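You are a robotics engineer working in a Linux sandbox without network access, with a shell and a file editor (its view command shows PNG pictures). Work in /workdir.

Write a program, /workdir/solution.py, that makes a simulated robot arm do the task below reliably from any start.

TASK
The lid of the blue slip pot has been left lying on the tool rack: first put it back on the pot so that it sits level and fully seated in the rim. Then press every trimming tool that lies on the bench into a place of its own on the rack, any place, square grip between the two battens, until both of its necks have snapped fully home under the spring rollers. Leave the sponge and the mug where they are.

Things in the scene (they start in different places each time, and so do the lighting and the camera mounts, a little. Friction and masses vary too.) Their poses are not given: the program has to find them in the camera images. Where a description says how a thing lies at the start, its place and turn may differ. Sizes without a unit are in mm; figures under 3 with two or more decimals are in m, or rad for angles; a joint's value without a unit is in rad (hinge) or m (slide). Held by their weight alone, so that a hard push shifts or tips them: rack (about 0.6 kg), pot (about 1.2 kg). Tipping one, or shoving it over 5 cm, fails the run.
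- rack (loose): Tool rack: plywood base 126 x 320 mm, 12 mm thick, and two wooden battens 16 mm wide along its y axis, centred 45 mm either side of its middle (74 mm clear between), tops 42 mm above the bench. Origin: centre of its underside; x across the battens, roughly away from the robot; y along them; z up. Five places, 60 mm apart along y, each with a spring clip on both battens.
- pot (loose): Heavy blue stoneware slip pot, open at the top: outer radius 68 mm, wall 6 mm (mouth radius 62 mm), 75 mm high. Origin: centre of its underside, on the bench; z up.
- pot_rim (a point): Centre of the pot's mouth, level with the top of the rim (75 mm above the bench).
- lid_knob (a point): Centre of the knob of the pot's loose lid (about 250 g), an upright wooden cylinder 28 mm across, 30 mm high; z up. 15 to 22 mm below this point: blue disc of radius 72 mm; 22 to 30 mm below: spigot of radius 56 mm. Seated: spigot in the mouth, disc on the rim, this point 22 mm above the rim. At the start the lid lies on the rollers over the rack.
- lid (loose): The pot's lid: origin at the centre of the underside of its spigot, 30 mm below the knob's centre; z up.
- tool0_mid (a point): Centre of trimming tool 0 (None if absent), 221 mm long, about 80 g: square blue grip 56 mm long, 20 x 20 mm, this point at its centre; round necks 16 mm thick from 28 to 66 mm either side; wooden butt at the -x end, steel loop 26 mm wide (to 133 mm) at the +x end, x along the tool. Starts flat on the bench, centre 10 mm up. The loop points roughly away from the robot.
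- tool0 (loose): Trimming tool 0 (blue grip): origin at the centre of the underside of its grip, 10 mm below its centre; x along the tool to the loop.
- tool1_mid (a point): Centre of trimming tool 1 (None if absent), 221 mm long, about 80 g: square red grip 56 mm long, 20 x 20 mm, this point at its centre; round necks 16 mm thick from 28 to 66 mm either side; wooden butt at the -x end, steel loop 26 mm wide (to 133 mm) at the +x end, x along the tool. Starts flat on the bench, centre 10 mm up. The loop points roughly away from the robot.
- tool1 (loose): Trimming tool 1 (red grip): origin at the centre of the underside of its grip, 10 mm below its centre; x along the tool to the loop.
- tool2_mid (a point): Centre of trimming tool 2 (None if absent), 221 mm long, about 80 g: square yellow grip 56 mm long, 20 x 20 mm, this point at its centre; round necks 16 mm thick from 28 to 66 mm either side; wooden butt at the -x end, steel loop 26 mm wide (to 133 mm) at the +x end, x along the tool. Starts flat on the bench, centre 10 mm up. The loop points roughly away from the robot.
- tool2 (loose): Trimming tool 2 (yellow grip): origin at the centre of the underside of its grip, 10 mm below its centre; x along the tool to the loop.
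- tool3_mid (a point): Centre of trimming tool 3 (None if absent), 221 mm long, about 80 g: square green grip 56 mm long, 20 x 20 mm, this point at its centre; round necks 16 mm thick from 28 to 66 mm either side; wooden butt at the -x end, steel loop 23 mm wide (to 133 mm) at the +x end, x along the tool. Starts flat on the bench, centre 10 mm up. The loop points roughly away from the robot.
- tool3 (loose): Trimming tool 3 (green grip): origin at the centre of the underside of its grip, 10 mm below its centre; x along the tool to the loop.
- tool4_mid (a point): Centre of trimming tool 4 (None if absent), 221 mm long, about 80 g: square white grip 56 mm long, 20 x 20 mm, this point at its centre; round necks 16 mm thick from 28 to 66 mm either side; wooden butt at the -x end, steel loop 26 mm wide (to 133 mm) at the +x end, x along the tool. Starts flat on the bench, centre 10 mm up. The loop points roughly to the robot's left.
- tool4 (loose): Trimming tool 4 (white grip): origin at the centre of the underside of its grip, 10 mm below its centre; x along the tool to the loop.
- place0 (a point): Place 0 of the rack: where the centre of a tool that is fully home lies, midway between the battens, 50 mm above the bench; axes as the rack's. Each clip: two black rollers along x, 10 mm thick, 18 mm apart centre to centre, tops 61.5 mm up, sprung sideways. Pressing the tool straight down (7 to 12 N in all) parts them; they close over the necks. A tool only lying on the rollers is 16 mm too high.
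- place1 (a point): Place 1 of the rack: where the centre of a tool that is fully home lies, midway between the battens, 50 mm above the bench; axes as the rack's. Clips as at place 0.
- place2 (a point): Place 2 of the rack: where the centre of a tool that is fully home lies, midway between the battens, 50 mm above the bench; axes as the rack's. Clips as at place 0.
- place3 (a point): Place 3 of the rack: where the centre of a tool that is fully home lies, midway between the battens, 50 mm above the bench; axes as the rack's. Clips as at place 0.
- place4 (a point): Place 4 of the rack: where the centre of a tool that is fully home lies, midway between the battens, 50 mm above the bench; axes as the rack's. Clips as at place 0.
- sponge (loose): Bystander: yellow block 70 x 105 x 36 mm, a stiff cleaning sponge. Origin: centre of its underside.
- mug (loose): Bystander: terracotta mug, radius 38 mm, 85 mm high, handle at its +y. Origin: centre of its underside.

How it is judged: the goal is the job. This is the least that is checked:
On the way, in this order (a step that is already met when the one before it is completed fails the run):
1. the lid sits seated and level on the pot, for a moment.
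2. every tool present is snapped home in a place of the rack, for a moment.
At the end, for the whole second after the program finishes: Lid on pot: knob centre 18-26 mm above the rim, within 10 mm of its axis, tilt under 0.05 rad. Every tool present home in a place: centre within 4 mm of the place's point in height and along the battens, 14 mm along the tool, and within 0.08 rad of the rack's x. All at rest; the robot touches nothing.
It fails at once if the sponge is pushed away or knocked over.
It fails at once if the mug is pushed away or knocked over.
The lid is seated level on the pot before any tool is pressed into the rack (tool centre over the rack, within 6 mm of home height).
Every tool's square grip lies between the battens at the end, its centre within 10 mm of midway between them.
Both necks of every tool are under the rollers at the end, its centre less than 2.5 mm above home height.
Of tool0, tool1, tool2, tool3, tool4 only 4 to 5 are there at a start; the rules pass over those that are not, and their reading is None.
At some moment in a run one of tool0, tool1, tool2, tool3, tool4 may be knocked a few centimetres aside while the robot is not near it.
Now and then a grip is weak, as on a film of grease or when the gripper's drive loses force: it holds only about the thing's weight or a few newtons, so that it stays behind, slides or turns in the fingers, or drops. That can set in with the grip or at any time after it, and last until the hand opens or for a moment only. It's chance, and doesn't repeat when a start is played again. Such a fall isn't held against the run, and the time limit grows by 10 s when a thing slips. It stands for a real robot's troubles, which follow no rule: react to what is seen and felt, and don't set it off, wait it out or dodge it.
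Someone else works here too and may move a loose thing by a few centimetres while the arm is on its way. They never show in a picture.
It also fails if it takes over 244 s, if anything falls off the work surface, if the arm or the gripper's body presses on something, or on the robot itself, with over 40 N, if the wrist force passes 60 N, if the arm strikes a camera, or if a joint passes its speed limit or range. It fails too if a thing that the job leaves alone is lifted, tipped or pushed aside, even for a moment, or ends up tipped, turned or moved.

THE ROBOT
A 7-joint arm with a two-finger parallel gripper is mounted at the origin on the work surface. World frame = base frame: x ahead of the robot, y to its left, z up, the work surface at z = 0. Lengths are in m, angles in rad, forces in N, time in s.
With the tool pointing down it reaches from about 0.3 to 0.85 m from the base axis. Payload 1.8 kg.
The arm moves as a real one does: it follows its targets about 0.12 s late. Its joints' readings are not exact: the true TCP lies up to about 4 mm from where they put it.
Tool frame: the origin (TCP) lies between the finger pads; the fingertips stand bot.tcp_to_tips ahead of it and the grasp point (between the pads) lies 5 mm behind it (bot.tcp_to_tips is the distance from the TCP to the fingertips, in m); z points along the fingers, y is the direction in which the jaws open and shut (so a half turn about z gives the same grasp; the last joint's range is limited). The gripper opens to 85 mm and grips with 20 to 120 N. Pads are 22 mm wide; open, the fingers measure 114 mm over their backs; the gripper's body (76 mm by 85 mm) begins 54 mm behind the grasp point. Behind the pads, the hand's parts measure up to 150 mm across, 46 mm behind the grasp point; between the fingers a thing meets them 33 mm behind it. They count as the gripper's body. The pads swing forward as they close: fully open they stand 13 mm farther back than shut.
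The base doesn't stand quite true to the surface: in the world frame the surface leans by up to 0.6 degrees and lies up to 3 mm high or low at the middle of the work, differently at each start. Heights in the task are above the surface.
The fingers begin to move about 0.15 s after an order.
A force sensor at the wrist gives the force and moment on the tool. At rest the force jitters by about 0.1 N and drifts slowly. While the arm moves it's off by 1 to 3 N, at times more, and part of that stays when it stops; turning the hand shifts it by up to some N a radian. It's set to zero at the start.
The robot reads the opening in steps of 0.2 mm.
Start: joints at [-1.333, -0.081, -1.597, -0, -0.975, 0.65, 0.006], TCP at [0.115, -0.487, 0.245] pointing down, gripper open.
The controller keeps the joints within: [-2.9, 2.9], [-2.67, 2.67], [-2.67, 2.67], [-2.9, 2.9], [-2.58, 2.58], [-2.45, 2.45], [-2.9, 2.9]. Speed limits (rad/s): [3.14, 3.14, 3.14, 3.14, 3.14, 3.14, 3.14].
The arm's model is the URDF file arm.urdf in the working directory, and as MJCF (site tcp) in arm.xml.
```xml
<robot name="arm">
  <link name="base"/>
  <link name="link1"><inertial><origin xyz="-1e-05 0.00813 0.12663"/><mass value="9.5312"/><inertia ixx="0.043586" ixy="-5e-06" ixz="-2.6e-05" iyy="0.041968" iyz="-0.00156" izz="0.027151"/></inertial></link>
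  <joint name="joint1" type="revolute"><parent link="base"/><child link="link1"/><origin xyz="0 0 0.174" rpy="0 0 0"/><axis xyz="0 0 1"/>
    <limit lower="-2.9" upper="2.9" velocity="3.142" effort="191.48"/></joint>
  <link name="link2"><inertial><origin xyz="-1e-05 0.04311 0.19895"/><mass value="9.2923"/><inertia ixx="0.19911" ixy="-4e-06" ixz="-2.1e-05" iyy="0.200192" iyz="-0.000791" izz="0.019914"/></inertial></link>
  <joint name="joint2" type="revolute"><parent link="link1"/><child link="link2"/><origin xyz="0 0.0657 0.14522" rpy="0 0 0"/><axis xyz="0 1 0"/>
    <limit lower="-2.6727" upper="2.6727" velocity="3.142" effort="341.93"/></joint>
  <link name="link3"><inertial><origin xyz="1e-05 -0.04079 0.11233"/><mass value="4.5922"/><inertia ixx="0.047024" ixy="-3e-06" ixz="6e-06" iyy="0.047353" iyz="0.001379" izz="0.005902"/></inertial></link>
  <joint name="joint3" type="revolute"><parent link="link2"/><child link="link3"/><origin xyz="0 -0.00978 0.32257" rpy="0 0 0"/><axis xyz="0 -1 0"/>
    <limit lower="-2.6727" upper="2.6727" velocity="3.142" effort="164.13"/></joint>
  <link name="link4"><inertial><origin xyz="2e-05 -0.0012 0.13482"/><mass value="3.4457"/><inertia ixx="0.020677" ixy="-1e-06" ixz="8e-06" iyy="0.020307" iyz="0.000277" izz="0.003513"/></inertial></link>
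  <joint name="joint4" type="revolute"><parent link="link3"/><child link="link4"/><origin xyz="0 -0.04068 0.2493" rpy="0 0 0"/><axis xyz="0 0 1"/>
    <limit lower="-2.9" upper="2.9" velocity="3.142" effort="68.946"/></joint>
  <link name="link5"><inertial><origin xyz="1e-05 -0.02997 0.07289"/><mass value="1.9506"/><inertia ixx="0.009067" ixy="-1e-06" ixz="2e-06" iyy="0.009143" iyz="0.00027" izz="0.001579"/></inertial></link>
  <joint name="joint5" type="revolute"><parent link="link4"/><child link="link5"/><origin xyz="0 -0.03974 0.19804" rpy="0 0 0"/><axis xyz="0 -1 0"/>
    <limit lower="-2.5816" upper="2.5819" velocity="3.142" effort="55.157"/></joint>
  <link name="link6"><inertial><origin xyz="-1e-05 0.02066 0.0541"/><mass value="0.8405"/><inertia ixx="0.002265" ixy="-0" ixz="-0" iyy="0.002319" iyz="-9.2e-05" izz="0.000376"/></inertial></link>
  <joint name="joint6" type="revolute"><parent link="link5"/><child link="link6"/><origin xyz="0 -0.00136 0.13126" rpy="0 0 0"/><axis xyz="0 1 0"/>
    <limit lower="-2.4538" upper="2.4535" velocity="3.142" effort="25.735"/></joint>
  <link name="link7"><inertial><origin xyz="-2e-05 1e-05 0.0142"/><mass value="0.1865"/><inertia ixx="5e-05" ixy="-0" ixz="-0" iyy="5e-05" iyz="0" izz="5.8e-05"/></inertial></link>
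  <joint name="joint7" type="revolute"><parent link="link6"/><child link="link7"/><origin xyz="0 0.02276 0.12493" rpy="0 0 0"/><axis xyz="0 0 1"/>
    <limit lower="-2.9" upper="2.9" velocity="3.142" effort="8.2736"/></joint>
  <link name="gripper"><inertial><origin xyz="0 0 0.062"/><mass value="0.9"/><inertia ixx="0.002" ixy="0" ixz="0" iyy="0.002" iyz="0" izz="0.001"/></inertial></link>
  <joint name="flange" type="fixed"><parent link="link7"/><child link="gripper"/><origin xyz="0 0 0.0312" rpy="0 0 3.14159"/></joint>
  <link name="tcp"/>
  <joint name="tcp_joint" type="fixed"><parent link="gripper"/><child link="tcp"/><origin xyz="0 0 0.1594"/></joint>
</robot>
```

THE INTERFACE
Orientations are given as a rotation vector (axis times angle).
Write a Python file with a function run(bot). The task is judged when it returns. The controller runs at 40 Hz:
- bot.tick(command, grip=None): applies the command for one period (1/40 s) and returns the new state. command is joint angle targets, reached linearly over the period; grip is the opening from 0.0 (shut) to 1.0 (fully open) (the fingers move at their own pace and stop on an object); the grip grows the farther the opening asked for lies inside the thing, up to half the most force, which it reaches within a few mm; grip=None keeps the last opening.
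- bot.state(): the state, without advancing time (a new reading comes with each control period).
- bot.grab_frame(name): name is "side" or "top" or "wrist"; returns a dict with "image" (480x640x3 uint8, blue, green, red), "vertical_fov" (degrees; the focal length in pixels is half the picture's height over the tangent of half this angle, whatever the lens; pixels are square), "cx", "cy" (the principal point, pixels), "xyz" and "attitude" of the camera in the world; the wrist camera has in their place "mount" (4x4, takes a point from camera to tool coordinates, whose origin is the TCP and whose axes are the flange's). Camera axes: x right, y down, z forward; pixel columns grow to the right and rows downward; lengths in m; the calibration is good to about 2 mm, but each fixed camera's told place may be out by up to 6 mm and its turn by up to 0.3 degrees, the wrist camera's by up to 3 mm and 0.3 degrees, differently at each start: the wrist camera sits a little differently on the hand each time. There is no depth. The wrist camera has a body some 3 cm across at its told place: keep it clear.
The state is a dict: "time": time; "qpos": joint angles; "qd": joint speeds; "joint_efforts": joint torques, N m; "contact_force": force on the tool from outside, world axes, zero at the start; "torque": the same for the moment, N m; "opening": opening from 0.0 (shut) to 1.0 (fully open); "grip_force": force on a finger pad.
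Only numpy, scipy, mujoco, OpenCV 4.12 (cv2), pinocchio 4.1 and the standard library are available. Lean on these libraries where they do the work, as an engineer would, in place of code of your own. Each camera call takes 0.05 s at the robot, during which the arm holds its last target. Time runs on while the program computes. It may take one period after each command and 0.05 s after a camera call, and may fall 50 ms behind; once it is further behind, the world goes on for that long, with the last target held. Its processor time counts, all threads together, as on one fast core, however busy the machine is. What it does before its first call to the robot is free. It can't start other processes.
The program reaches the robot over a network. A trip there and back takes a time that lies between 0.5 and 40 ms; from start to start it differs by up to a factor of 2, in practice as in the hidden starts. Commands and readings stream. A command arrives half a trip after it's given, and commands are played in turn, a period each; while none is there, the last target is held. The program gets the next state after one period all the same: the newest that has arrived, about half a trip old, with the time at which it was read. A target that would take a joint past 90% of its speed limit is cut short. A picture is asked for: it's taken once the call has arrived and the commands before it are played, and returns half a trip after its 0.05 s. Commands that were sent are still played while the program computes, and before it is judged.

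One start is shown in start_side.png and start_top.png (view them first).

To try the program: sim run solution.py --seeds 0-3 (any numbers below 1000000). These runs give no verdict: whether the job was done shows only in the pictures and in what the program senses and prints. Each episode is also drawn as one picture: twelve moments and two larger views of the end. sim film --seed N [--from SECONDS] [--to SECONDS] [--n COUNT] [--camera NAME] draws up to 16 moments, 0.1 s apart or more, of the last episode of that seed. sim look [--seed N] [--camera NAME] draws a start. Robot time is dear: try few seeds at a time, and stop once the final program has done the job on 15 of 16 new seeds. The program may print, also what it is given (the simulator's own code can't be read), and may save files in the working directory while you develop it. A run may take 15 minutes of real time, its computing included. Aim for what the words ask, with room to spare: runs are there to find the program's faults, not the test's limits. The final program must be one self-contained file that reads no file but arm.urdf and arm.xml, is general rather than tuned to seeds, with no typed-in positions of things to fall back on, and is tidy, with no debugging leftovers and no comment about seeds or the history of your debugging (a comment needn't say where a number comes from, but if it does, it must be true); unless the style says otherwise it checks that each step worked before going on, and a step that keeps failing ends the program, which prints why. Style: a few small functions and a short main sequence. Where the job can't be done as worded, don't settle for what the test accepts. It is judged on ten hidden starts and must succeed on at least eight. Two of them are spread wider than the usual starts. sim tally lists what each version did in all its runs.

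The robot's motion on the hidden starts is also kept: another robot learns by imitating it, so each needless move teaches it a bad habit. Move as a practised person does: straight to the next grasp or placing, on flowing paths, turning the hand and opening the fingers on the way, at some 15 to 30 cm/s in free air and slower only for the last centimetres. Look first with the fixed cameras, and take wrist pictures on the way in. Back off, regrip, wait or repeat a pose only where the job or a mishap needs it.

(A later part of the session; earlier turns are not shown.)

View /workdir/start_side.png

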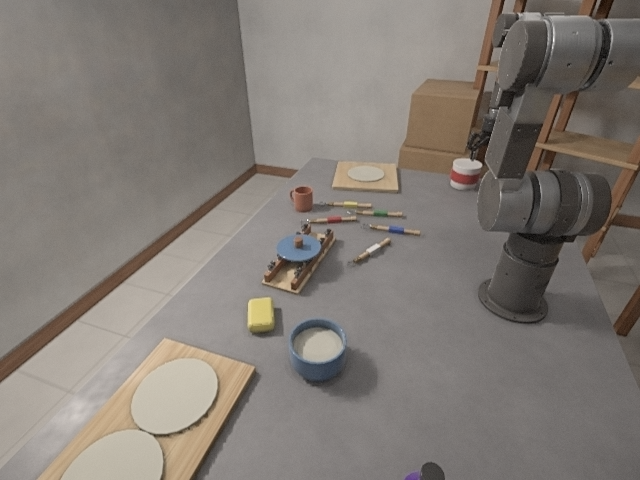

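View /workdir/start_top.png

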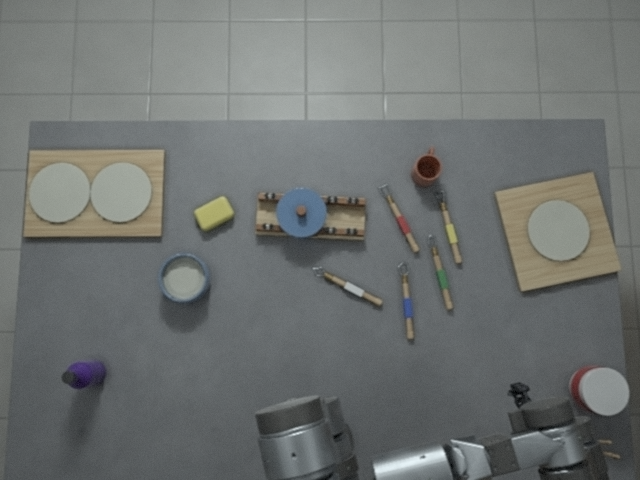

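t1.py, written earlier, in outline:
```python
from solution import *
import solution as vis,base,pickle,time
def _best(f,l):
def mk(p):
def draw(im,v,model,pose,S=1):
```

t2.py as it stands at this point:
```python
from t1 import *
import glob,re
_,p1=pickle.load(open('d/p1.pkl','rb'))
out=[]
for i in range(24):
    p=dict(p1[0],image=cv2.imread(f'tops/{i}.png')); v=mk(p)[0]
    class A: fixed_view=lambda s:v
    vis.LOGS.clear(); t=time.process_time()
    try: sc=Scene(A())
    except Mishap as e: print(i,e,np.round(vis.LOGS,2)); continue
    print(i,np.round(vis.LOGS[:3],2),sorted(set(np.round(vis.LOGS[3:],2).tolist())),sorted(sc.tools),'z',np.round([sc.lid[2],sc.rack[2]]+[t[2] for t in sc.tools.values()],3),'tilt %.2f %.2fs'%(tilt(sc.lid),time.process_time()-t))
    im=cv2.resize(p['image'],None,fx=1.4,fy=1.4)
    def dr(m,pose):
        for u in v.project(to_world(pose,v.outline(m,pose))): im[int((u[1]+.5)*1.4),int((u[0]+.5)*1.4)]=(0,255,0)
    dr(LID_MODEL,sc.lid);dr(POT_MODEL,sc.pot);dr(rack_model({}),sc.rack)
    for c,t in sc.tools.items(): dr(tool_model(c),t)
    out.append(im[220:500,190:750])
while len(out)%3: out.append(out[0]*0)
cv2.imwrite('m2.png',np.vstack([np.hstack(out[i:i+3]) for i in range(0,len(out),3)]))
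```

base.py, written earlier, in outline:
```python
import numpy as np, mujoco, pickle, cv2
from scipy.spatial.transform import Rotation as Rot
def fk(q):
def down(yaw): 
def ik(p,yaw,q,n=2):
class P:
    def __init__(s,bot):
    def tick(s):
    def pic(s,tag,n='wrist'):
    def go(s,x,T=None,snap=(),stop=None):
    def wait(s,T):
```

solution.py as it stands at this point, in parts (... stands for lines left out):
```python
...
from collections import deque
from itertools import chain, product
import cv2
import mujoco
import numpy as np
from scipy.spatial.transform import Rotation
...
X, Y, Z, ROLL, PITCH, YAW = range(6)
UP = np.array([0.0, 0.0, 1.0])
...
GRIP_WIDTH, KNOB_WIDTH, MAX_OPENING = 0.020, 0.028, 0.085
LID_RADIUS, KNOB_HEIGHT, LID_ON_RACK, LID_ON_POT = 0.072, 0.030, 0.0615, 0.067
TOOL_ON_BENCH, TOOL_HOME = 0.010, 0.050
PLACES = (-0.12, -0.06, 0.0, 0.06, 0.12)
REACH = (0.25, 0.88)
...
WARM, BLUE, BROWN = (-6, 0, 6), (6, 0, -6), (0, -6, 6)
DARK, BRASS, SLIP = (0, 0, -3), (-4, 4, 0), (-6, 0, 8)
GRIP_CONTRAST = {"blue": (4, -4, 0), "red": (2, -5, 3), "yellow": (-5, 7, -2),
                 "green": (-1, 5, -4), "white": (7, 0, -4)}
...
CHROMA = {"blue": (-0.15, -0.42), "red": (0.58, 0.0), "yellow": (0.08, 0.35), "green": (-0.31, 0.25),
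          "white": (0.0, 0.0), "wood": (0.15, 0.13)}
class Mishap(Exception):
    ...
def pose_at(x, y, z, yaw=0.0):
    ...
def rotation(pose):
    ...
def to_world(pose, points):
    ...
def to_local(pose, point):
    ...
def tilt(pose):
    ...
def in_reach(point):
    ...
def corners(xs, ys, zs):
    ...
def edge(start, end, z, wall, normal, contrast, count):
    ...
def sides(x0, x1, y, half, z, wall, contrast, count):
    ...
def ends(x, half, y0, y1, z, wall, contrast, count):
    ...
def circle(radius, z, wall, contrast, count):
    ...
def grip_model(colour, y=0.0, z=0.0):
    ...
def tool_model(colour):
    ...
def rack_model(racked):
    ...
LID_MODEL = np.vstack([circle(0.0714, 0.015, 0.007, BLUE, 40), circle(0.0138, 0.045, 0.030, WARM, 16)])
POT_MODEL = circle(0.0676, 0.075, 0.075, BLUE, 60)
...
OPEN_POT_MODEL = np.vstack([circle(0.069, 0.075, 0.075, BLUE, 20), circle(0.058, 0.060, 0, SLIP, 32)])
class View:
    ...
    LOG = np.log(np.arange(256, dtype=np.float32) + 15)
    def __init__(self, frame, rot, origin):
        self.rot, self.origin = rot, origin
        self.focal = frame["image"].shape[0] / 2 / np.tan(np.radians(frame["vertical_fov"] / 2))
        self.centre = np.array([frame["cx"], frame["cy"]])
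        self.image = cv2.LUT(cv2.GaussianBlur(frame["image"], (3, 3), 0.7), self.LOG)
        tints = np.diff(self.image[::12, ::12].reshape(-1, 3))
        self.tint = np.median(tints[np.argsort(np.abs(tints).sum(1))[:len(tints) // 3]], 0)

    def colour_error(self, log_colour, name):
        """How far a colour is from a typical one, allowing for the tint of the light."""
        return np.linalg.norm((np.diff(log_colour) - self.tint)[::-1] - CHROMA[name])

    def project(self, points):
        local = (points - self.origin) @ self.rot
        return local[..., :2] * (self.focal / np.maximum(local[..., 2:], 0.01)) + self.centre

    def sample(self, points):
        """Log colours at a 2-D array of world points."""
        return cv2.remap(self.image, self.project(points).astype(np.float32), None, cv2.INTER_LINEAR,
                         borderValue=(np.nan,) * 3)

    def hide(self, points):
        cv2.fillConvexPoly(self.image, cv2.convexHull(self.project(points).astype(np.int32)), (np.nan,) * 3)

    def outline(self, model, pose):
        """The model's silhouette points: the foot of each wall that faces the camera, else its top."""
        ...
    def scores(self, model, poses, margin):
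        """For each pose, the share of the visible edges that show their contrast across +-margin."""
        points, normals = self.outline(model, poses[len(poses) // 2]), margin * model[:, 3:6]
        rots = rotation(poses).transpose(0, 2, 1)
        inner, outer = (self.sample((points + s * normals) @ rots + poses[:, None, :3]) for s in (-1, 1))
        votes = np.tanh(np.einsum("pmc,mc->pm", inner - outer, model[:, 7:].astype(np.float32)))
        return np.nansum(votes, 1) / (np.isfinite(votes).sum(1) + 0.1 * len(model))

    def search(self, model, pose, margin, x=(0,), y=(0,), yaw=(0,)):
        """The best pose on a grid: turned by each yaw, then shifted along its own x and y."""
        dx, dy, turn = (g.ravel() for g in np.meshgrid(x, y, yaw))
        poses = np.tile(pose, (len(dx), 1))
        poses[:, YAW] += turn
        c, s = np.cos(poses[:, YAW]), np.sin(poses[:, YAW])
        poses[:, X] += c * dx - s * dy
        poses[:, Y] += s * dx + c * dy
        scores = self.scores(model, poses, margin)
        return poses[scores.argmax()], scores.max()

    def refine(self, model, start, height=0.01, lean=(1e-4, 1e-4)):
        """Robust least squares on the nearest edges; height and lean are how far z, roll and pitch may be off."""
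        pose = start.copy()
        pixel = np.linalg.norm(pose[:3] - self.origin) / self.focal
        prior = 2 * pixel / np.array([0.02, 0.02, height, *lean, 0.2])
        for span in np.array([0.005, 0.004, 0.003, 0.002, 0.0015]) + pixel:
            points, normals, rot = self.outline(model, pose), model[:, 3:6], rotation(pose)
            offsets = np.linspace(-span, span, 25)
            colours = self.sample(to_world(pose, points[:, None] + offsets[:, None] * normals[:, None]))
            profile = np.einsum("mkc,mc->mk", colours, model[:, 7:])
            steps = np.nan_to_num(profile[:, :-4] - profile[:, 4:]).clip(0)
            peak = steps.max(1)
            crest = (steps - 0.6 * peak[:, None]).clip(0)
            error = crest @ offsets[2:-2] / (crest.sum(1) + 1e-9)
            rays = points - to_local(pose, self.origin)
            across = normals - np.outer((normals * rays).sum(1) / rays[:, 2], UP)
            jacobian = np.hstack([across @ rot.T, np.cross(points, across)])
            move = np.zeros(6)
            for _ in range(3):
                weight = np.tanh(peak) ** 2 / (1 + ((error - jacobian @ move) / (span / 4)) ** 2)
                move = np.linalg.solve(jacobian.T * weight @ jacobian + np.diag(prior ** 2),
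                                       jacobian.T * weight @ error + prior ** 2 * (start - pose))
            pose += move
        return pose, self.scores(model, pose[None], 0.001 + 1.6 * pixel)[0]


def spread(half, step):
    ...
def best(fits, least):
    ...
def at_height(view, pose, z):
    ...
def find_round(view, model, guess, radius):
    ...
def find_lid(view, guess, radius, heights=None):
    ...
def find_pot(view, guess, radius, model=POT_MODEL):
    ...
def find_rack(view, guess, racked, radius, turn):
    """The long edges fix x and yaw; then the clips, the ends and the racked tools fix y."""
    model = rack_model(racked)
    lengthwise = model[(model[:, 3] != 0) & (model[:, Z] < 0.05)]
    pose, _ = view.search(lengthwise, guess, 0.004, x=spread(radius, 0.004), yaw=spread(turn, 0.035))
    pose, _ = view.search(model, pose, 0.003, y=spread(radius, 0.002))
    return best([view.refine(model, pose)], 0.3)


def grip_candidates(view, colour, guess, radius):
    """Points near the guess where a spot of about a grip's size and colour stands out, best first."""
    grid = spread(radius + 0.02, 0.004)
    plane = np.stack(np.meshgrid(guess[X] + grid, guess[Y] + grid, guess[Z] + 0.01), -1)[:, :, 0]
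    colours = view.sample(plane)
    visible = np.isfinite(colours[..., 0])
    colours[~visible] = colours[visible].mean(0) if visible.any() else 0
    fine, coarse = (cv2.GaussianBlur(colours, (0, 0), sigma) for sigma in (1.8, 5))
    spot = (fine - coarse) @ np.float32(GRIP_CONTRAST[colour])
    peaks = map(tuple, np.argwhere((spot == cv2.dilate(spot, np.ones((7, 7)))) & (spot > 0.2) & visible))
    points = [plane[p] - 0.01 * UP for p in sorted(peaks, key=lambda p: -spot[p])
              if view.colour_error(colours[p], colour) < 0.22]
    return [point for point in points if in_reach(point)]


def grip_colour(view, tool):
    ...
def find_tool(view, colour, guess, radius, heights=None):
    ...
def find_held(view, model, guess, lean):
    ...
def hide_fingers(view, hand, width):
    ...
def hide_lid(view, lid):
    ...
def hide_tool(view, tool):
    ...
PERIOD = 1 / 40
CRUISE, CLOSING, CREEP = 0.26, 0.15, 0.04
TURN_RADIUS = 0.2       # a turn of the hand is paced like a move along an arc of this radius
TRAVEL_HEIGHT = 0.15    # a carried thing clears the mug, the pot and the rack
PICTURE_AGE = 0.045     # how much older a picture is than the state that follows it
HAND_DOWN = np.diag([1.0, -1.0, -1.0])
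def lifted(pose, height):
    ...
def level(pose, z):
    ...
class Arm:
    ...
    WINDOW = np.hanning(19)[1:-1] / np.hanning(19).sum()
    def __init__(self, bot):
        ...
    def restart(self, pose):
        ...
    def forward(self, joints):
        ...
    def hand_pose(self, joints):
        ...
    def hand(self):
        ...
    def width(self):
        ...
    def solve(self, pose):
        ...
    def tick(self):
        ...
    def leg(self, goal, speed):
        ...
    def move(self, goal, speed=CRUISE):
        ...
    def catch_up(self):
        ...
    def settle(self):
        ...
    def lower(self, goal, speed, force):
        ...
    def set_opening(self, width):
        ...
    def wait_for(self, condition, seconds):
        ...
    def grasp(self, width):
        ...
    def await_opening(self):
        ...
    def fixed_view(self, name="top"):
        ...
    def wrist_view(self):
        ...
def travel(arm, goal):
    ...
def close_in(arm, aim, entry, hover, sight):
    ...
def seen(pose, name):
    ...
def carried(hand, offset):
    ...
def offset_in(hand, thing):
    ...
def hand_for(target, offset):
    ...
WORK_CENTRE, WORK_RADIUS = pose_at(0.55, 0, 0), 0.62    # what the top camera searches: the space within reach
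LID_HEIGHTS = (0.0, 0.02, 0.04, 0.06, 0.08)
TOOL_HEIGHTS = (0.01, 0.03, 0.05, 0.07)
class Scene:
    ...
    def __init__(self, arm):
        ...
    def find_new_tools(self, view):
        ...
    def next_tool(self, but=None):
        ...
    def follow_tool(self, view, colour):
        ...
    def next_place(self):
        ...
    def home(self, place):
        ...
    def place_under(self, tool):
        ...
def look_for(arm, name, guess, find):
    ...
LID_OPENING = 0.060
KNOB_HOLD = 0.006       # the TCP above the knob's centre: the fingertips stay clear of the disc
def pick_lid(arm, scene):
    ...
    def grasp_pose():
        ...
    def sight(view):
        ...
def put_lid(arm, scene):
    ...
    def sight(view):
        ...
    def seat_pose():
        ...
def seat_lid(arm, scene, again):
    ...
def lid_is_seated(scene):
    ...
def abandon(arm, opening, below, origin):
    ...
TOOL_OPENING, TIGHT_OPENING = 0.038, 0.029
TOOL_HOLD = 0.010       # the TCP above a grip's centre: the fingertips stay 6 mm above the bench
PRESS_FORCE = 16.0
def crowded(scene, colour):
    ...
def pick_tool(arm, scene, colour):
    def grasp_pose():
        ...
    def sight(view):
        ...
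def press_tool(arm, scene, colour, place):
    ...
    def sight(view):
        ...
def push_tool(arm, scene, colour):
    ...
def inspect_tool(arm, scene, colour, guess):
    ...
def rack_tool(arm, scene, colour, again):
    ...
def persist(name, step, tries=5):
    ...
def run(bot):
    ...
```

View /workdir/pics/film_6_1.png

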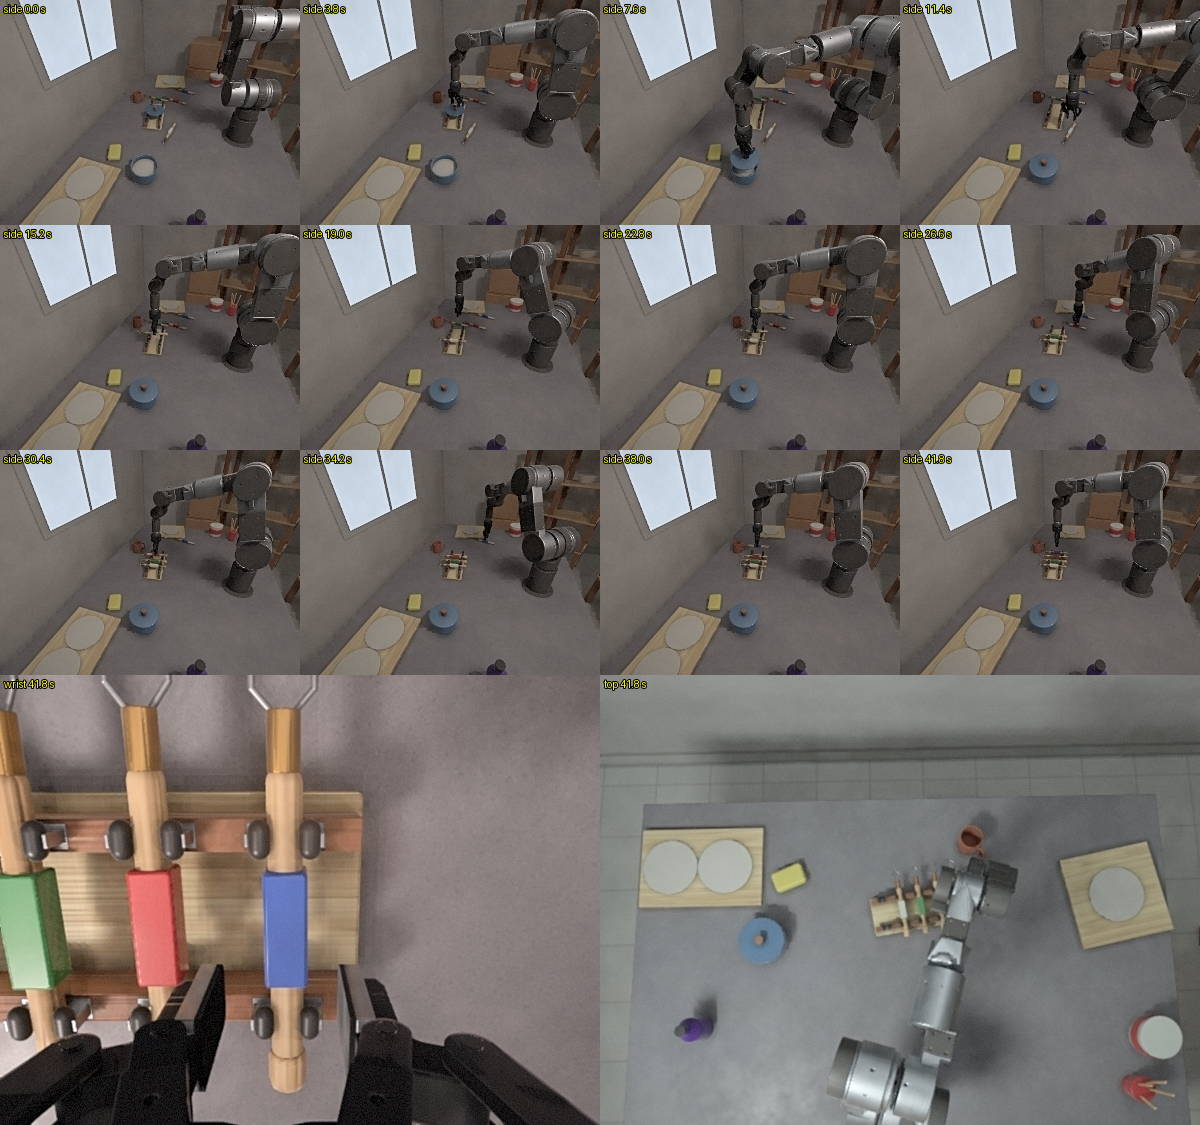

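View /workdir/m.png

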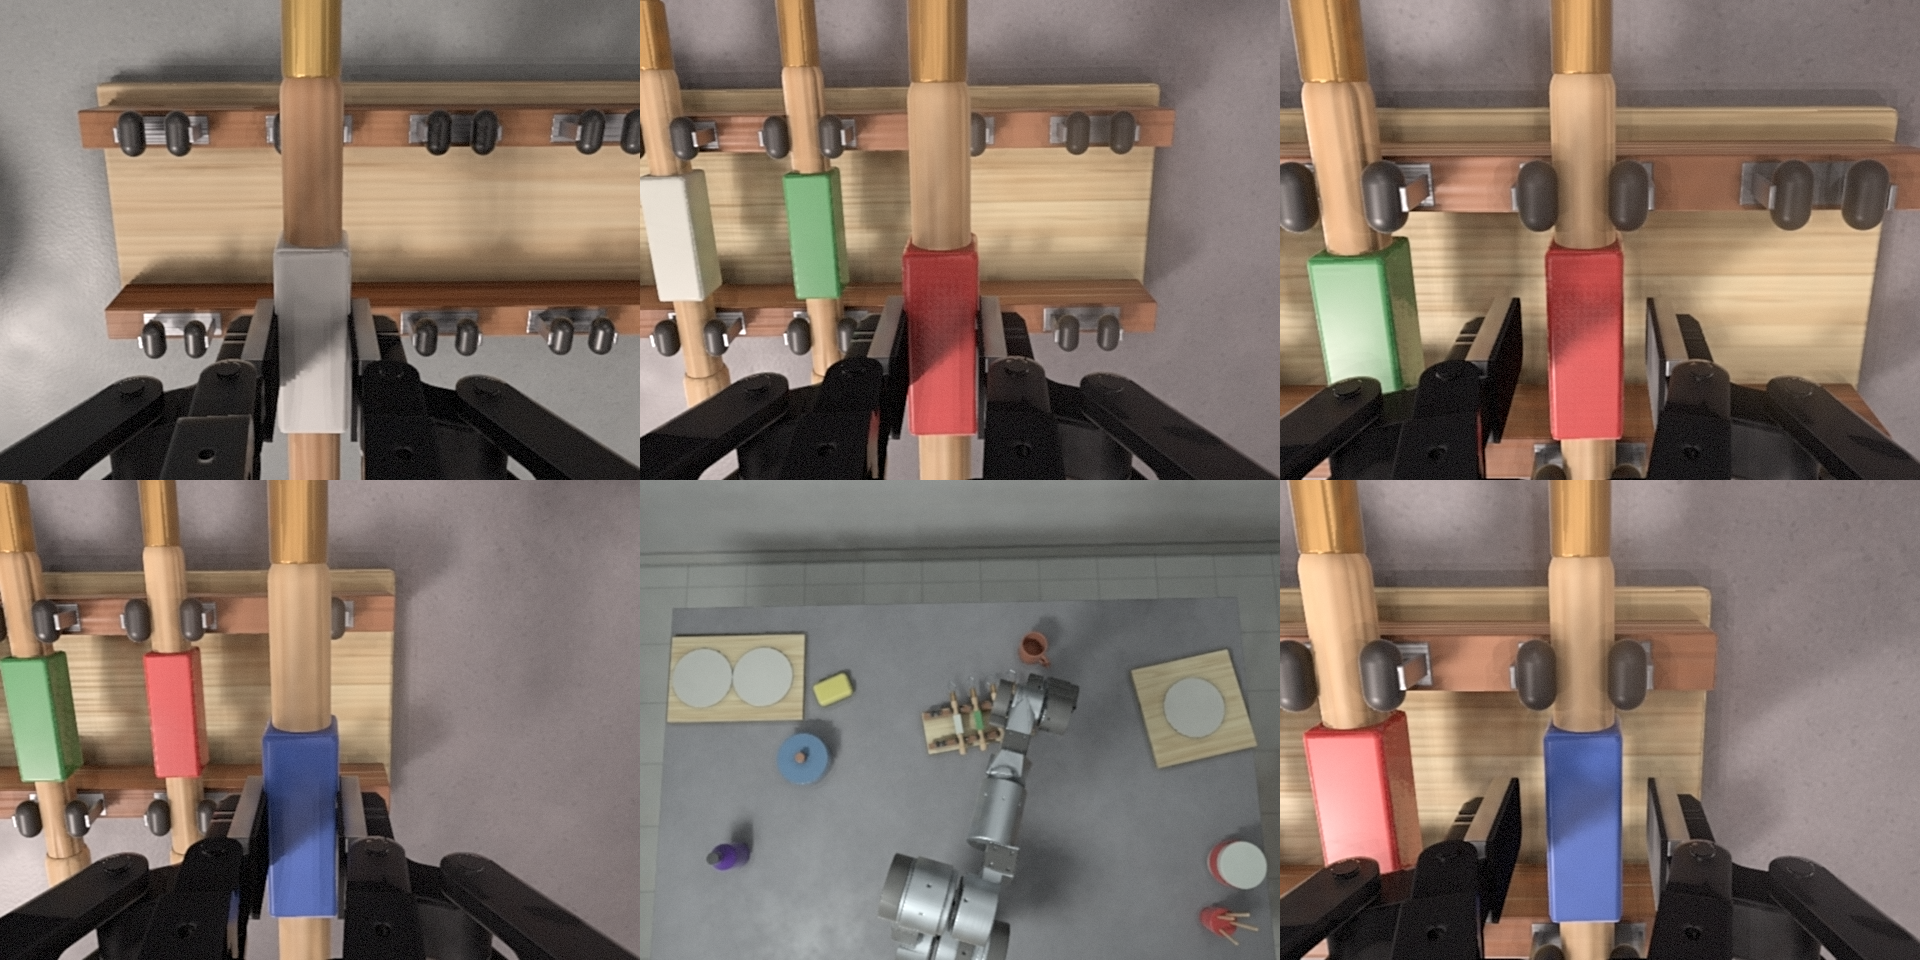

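```bash
cd /workdir; cat > a3.py <<'E'
from t1 import *
L,P=pickle.load(open('d/r174385.pkl','rb'))
for a,b in((4.5,5.4),(12.8,13.6),(20.2,20.9)):
  for g,q,s in L:
    if a<s['time']<b: print('%.2f'%s['time'],(base.fk(s['qpos'])[:3,3]*1e3).round(1),s['contact_force'].round(1),round(s['opening']*85,1),round(s['grip_force']))
  print()
L,P=pickle.load(open('d/r174567.pkl','rb'))
v,h=mk(P[6]); hide_tool(v,pose_at(.555,.003,.129,-.168)); g=pose_at(.5498,-.0525,0,-.183); m=rack_model({})
lw=m[(m[:,3]!=0)&(m[:,2]<.05)]
p,s=v.search(lw,g,.004,x=spread(.065,.004),yaw=spread(.25,.035));print(p,s); print(v.search(lw,g,.004,x=spread(.008,.002),yaw=spread(.04,.01)))
p,s=v.search(m,p,.003,y=spread(.065,.002));print(p,s); print(v.refine(m,g))
E
python a3.py
```

```text
4.51 [564.7 -35.4  96.9] [-0.1  1.6 -0.3] 60.0 0
4.53 [564.7 -35.4  96.5] [-0.1  1.7 -0.4] 60.0 0
4.56 [564.7 -35.5  96.2] [-0.1  1.8 -0.2] 60.0 0
4.58 [564.7 -35.5  96. ] [-0.1  1.7 -0.1] 60.0 0
4.61 [564.8 -35.5  95.9] [-0.2  1.7 -0. ] 60.0 0
4.63 [564.8 -35.5  95.8] [-0.   1.7 -0.1] 60.0 0
4.66 [564.9 -35.5  95.8] [-0.2  1.6 -0.1] 60.0 0
4.68 [565.  -35.5  95.9] [-0.2  1.7 -0.1] 60.0 0
4.71 [565.1 -35.5  95.9] [-0.1  1.6 -0.1] 60.0 0
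4.73 [565.1 -35.5  95.9] [-0.2  1.8  0. ] 60.0 0
4.76 [565.1 -35.5  95.9] [-0.2  1.8  0. ] 60.0 0
4.78 [565.1 -35.5  95.9] [-0.3  1.8 -0.2] 58.6 0
4.81 [565.1 -35.5  95.8] [-0.3  1.9 -0.1] 55.4 0
4.83 [565.  -35.5  95.8] [-0.3  1.9 -0. ] 51.8 0
4.86 [565.1 -35.5  95.8] [-0.2  1.9 -0. ] 48.1 0
4.88 [565.1 -35.5  95.9] [-0.2  1.8  0. ] 44.4 0
4.91 [565.1 -35.5  95.9] [-0.3  1.8 -0. ] 40.7 0
4.93 [565.1 -35.5  95.9] [-0.3  1.8  0. ] 36.9 0
4.96 [565.1 -35.5  95.9] [-0.4  1.7 -0. ] 33.2 0
4.98 [565.7 -35.7  95.9] [0.6 0.3 0.5] 29.5 0
5.01 [565.8 -35.7  96.2] [-0.2  2.3  6.4] 26.2 57
5.03 [565.8 -35.8  96.4] [ 0.   1.1 -1.2] 26.1 59
5.06 [565.8 -35.8  96.2] [0.1 1.3 6.8] 26.1 60
5.08 [565.8 -35.8  96.3] [-0.3  1.8  1.8] 26.1 60
5.11 [565.8 -35.8  96.3] [0.2 1.8 3.8] 26.1 60
5.13 [565.8 -35.8  96.3] [0.4 1.8 2.1] 26.1 60
5.16 [565.8 -35.8  96.3] [0.1 1.4 3.1] 26.1 60
5.18 [565.8 -35.8  96.3] [0.1 1.7 3.4] 26.1 60
5.21 [565.8 -35.8  96.3] [0.3 1.9 2.6] 26.1 60
5.23 [565.8 -35.8  96.3] [0.3 2.  3. ] 26.1 60
5.26 [565.8 -35.8  96.3] [1.2 1.8 1.2] 26.1 59
5.28 [565.2 -35.7  96.4] [ 2.7  1.5 -3.6] 26.1 59
5.31 [563.1 -35.5  96.9] [ 1.2  1.9 -4.8] 26.1 59
5.33 [560.1 -35.3  98.3] [-1.3  1.3 -5.8] 26.1 59
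5.36 [557.5 -35.2 101. ] [-2.3  1.  -6.1] 26.1 59
5.38 [556.1 -35.1 105.2] [-3.4  1.3 -6.8] 26.1 59

12.82 [416.7  86.6  19.9] [-0.5  1.7 -0.2] 38.0 0
12.84 [416.7  86.5  19.6] [-0.3  1.7 -0.1] 38.0 0
12.87 [416.7  86.5  19.4] [-0.4  1.8 -0.2] 38.0 0
12.89 [416.8  86.6  19.3] [-0.3  1.7 -0.1] 38.0 0
12.92 [416.8  86.6  19.2] [-0.3  1.7  0. ] 38.0 0
12.94 [416.9  86.6  19.2] [-0.3  1.9  0. ] 38.0 0
12.97 [417.   86.6  19.2] [-0.4  1.8  0.1] 38.0 0
12.99 [417.1  86.6  19.2] [-0.2  1.5  0.1] 38.0 0
13.02 [417.1  86.6  19.3] [-0.4  1.4  0.2] 38.0 0
13.04 [417.1  86.6  19.3] [-0.4  1.6  0.2] 38.0 0
13.07 [417.1  86.6  19.2] [-0.4  1.5  0.1] 36.6 0
13.09 [417.1  86.6  19.2] [-0.4  1.7 -0.1] 33.3 0
13.12 [417.1  86.6  19.2] [-0.4  1.6 -0. ] 29.6 0
13.14 [417.1  86.6  19.2] [-0.4  1.6  0.1] 26.1 0
13.17 [417.3  86.7  19.3] [0.1 1.6 0.2] 22.2 0
13.19 [417.4  86.7  19.4] [-0.5  1.3 18.4] 18.8 41
13.22 [417.7  86.7  19.9] [-0.8  1.1  0.9] 18.4 63
13.24 [418.3  86.9  19.7] [ 1.7  2.3 -0.4] 18.4 63
13.27 [418.2  86.9  19.6] [0.5 2.8 3.7] 18.4 63
13.29 [418.1  86.8  19.6] [ 0.1  1.8 -0.2] 18.4 63
13.32 [418.1  86.8  19.6] [0.2 2.  1.8] 18.4 63
13.34 [418.   86.8  19.5] [0.2 1.4 6. ] 18.4 64
13.37 [418.   86.8  19.6] [0.  1.5 2.4] 18.4 63
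13.39 [418.   86.8  19.6] [-0.1  1.7  2.1] 18.4 63
13.42 [418.   86.8  19.6] [0.1 1.6 0.4] 18.4 63
13.44 [417.6  86.7  19.7] [ 1.1  2.2 -2.1] 18.4 63
13.47 [416.2  86.4  20.4] [ 0.6  1.5 -2.3] 18.4 63
13.49 [413.9  85.9  21.8] [-1.5  1.2 -2.4] 18.4 63
13.52 [411.7  85.5  24.1] [-1.   1.3 -3.3] 18.4 63
13.54 [410.   85.2  27.3] [-2.2  1.6 -3. ] 18.4 63
13.57 [409.2  85.   31.6] [-2.2  0.9 -2.7] 18.4 63
13.59 [409.5  85.1  36.9] [-2.4  0.5 -3.6] 18.4 63

20.23 [ 618.3 -304.6   18.8] [0.3 1.3 0.1] 38.0 0
20.25 [ 618.4 -304.6   18.6] [ 0.4  1.1 -0.2] 38.0 0
20.27 [ 618.4 -304.7   18.5] [ 0.4  1.2 -0.2] 38.0 0
20.30 [ 618.5 -304.7   18.5] [ 0.3  1.  -0.4] 38.0 0
20.32 [ 618.5 -304.7   18.4] [ 0.4  1.1 -0.3] 38.0 0
20.35 [ 618.6 -304.7   18.4] [ 0.4  1.1 -0.3] 38.0 0
20.38 [ 618.6 -304.7   18.5] [ 0.4  1.1 -0.2] 38.0 0
20.40 [ 618.7 -304.8   18.5] [ 0.4  1.1 -0.3] 38.0 0
20.43 [ 618.7 -304.8   18.5] [ 0.6  1.3 -0.4] 38.0 0
20.45 [ 618.7 -304.8   18.5] [ 0.6  1.2 -0.5] 36.6 0
20.48 [ 618.7 -304.8   18.5] [ 0.5  1.1 -0.4] 33.3 0
20.50 [ 618.7 -304.8   18.4] [ 0.5  1.1 -0.4] 29.6 0
20.52 [ 618.7 -304.8   18.4] [ 0.6  1.1 -0.2] 26.1 0
20.55 [ 618.8 -304.9   18.4] [ 0.4  0.3 -0.3] 22.2 0
20.57 [ 618.8 -304.8   18.5] [-0.7  1.8 19. ] 18.8 40
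20.60 [ 619.2 -305.2   19.1] [-0.5  0.3  0.3] 18.4 63
20.62 [ 619.7 -305.3   19.2] [1.3 0.3 0.1] 18.4 63
20.65 [ 619.5 -305.2   18.9] [0.8 0.3 0. ] 18.4 63
20.68 [ 619.3 -305.1   18.7] [0.5 0.7 2. ] 18.4 63
20.70 [ 619.2 -305.    18.8] [0.6 0.9 0.3] 18.4 63
20.73 [ 619.1 -305.    18.6] [-0.2  0.6  9.6] 18.4 64
20.75 [ 619.1 -305.    18.7] [0.1 0.9 1.5] 18.4 63
20.77 [ 619.1 -305.    18.7] [0.2 0.9 1.5] 18.4 63
20.80 [ 619.1 -305.    18.7] [0.2 0.6 2.2] 18.4 63
20.82 [ 619.1 -305.    18.7] [0.1 0.7 2.7] 18.4 63
20.85 [ 619.1 -305.    18.7] [1.1 0.1 0.3] 18.4 63
20.88 [ 618.4 -304.7   18.8] [ 1.6 -0.7 -1.6] 18.4 63

[ 0.5617 -0.0543  0.      0.      0.     -0.148 ] 0.3906685519933051
(array([ 0.5518, -0.0528,  0.    ,  0.    ,  0.    , -0.153 ]), np.float64(0.41453445813932466))
[ 0.562  -0.0523  0.      0.      0.     -0.148 ] 0.19822292350033574
(array([ 0.5505, -0.0538,  0.0035,  0.    ,  0.    , -0.1612]), np.float64(0.5967321639810207))
```

```bash
cd /workdir; python - <<'E'
s=open('solution.py').read()
def rep(a,b):
    global s
    assert a in s,a
    s=s.replace(a,b)
def between(a,b,new):
    global s
    i=s.index(a); j=s.index(b,i); s=s[:i]+new+s[j:]
between("    def search(","    def refine",'''    def ranked(self, model, pose, margin, x=(0,), y=(0,), yaw=(0,)):
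        """Poses and scores, best first, on a grid: turned by each yaw, then shifted along their own x and y."""
        dx, dy, turn = (g.ravel() for g in np.meshgrid(x, y, yaw))
        poses = np.tile(pose, (len(dx), 1))
        poses[:, YAW] += turn
        c, s = np.cos(poses[:, YAW]), np.sin(poses[:, YAW])
        poses[:, X] += c * dx - s * dy
        poses[:, Y] += s * dx + c * dy
        scores = self.scores(model, poses, margin)
        order = np.argsort(-scores)
        return poses[order], scores[order]

    def search(self, *args, **grid):
        poses, scores = self.ranked(*args, **grid)
        return poses[0], scores[0]

''')
between("    pose, _ = view.search(lengthwise","\n\ndef grip_cand",'''    poses, _ = view.ranked(lengthwise[::2], guess, 0.003, x=spread(radius, 0.003), yaw=spread(turn, 0.03))
    lines = [guess]
    for pose in poses[:60]:
        if len(lines) < 5 and all(abs(to_local(line, pose)[X]) + 0.1 * abs(line[YAW] - pose[YAW]) > 0.005
                                  for line in lines):
            lines.append(pose)
    fits = sorted((view.search(model, line, 0.003, y=spread(radius, 0.003)) for line in lines), key=lambda fit: -fit[1])
    return best([view.refine(model, pose) for pose, _ in fits[:2]], 0.3)
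''')
between("        points, normals = self.outline(model, poses[len","        return np.nansum(votes",'''        points, normals = self.outline(model, poses[len(poses) // 2]), margin * model[:, 3:6]
        rots, origins = np.float32(rotation(poses).transpose(0, 2, 1)), np.float32(poses[:, None, :3])
        inner, outer = (self.sample(np.float32(points + s * normals) @ rots + origins) for s in (-1, 1))
        votes = np.tanh(np.einsum("pmc,mc->pm", inner - outer, np.float32(model[:, 7:])))
''')
between("    def project(","    def hide(",'''    def project(self, points):
        """Pixels of an array of world points."""
        return cv2.perspectiveTransform(np.float32(points).reshape(-1, 1, 3), self.camera).reshape(*points.shape[:-1], 2)

    def sample(self, points):
        """Log colours at a 2-D array of world points."""
        return cv2.remap(self.image, self.project(points), None, cv2.INTER_LINEAR, borderValue=(np.nan,) * 3)

''')
rep("self.rot, self.origin = rot, origin","self.origin = origin")
rep('''        self.centre = np.array([frame["cx"], frame["cy"]])
''','''        lens = np.array([[self.focal, 0, frame["cx"]], [0, self.focal, frame["cy"]], [0, 0, 1]])
        self.camera = lens @ np.c_[rot.T, -rot.T @ origin]
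''')
open('solution.py','w').write(s)
E
cat > t4.py <<'E'
from t1 import *
rng=np.random.default_rng(0)
cases=[('d/r174567.pkl',6,'white',{},pose_at(.5505,-.0538,0,-.161)),('d/r174385.pkl',6,'white',{},pose_at(.5709,-.058,0,.171)),('d/r174385.pkl',10,'green',{.06:'white'},pose_at(.5709,-.058,0,.171)),
('d/r174385.pkl',14,'red',{.06:'white',0.:'green'},pose_at(.5709,-.058,0,.171)),('d/r174385.pkl',18,'blue',{.06:'white',0.:'green',-.06:'red'},pose_at(.5709,-.058,0,.171))]
for f,i,c,rk,tr in cases:
    v,h=mk(pickle.load(open(f,'rb'))[1][i]); hide_tool(v,find_held(v,tool_model(c),carried(h,pose_at(0,0,-.01)),(1e-4,.1))); bad=[];t=time.process_time();E=[]
    for k in range(100):
        a=rng.uniform(0,6.3); r=rng.uniform(0,.055); g=tr+pose_at(r*np.cos(a),r*np.sin(a),rng.uniform(-.004,.004),rng.uniform(-.2,.2))
        p=find_rack(v,g,rk,.065,.25)
        if p is None or np.abs(p-tr)[:2].max()>.003: bad.append((None if p is None else (p-tr)[[0,1,5]].round(3).tolist(),round(float(vis.LOGS[-1]),2)))
        else: E.append(np.r_[p-tr,vis.LOGS[-1]])
    print(i,len(bad),bad[:6],np.mean(E,0),np.std(E,0),'%.0fms'%((time.process_time()-t)*10))
E
export OMP_NUM_THREADS=1; python t4.py; python t2.py | cut -c1-22 | tr '\n' ' '
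cat > a4.py <<'E'
from base import *
import sys
np.set_printoptions(precision=4,suppress=True,linewidth=170)
L,P=pickle.load(open(sys.argv[1],'rb'))
t=np.array([s['time'] for _,_,s in L]); qc=np.array([q for _,q,_ in L]); q=np.array([s['qpos'] for _,_,s in L])
X=np.array([fk(a)[:3,3] for a in q]); C=np.array([fk(a)[:3,3] for a in qc])
im=np.full((900,1800,3),255,np.uint8)
def pl(y,y0,sc,col): cv2.polylines(im,[np.c_[t/t[-1]*1800,y0-y*sc].astype(np.int32)],0,col,1,cv2.LINE_AA); cv2.line(im,(0,y0),(1800,y0),(200,200,200))
dist=np.array([np.linalg.norm(np.concatenate([np.linspace(C[j],C[j+1],10) for j in range(max(0,i-14),max(i,1))])-X[i],axis=1).min() for i in range(len(t))])
pl(X[:,2],280,1000,(0,0,0)); pl(np.linalg.norm(np.gradient(X,t,axis=0),axis=1),600,900,(255,0,0)); pl(dist,880,20000,(0,0,255))
for p in P: x=int(p['a']['time']/t[-1]*1800); cv2.line(im,(x,300),(x,320),(0,150,0))
cv2.imwrite('m.png',im); print(dist.max())
E
python a4.py d/r174385.pkl
```

View /workdir/m.png

```text
6 23 [([-0.01, -0.061, -0.001], 0.53), ([-0.01, -0.06, -0.001], 0.53), ([-0.01, -0.06, -0.001], 0.53), (None, 0.19), ([-0.092, 0.012, 0.004], 0.38), ([-0.01, -0.06, -0.001], 0.53)] [-0.     -0.0001  0.0036  0.      0.      0.      0.6011] [0.     0.0001 0.0001 0.     0.     0.0005 0.0051] 28ms
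6 12 [([0.01, -0.059, -0.002], 0.47), ([0.01, -0.059, -0.002], 0.46), ([0.01, -0.059, -0.003], 0.46), ([0.01, -0.059, -0.002], 0.47), ([0.01, -0.059, -0.002], 0.46), ([0.01, -0.059, -0.002], 0.46)] [ 0.      0.      0.0001 -0.      0.     -0.0004  0.5186] [0.     0.     0.     0.     0.     0.0001 0.0006] 24ms
10 0 [] [-0.0013 -0.0004  0.0008  0.      0.      0.0006  0.5045] [0.0002 0.0001 0.0002 0.     0.     0.0036 0.0196] 24ms
14 0 [] [-0.0005 -0.0009  0.0001  0.      0.     -0.0024  0.4761] [0.     0.     0.     0.     0.     0.     0.0004] 25ms
18 6 [(None, 0.28), (None, 0.29), (None, 0.28), ([0.007, 0.0, -0.006], 0.3), ([0.007, 0.0, -0.006], 0.3), (None, 0.28)] [-0.0013 -0.0013  0.0011 -0.      0.     -0.0044  0.4521] [0.0005 0.0002 0.0002 0.     0.     0.0026 0.012 ] 28ms
0 [0.85 0.63 0.46] [0. 1 [0.84 0.67 0.44] [0. 2 [0.86 0.66 0.43] [0. 3 [0.84 0.64 0.49] [0. 4 [0.84 0.64 0.51] [0. 5 [0.86 0.64 0.42] [0. 6 [0.84 0.64 0.46] [0. 7 [0.85 0.66 0.51] [0. 8 [0.81 0.61 0.53] [0. 9 [0.86 0.68 0.41] [0. 10 [0.83 0.61 0.47] [0 11 [0.85 0.64 0.5 ] [0 12 [0.86 0.65 0.45] [0 13 [0.85 0.6  0.37] [0 14 [0.85 0.66 0.46] [0 15 [0.77 0.63 0.42] [0 16 [0.85 0.67 0.49] [0 17 [0.85 0.62 0.36] [0 18 [0.85 0.68 0.48] [0 19 [0.84 0.62 0.43] [0 20 [0.85 0.65 0.48] [0 21 [0.84 0.61 0.5 ] [0 22 [0.83 0.66 0.53] [0 23 [0.85 0.63 0.49] [0 0.008761078104376053
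```

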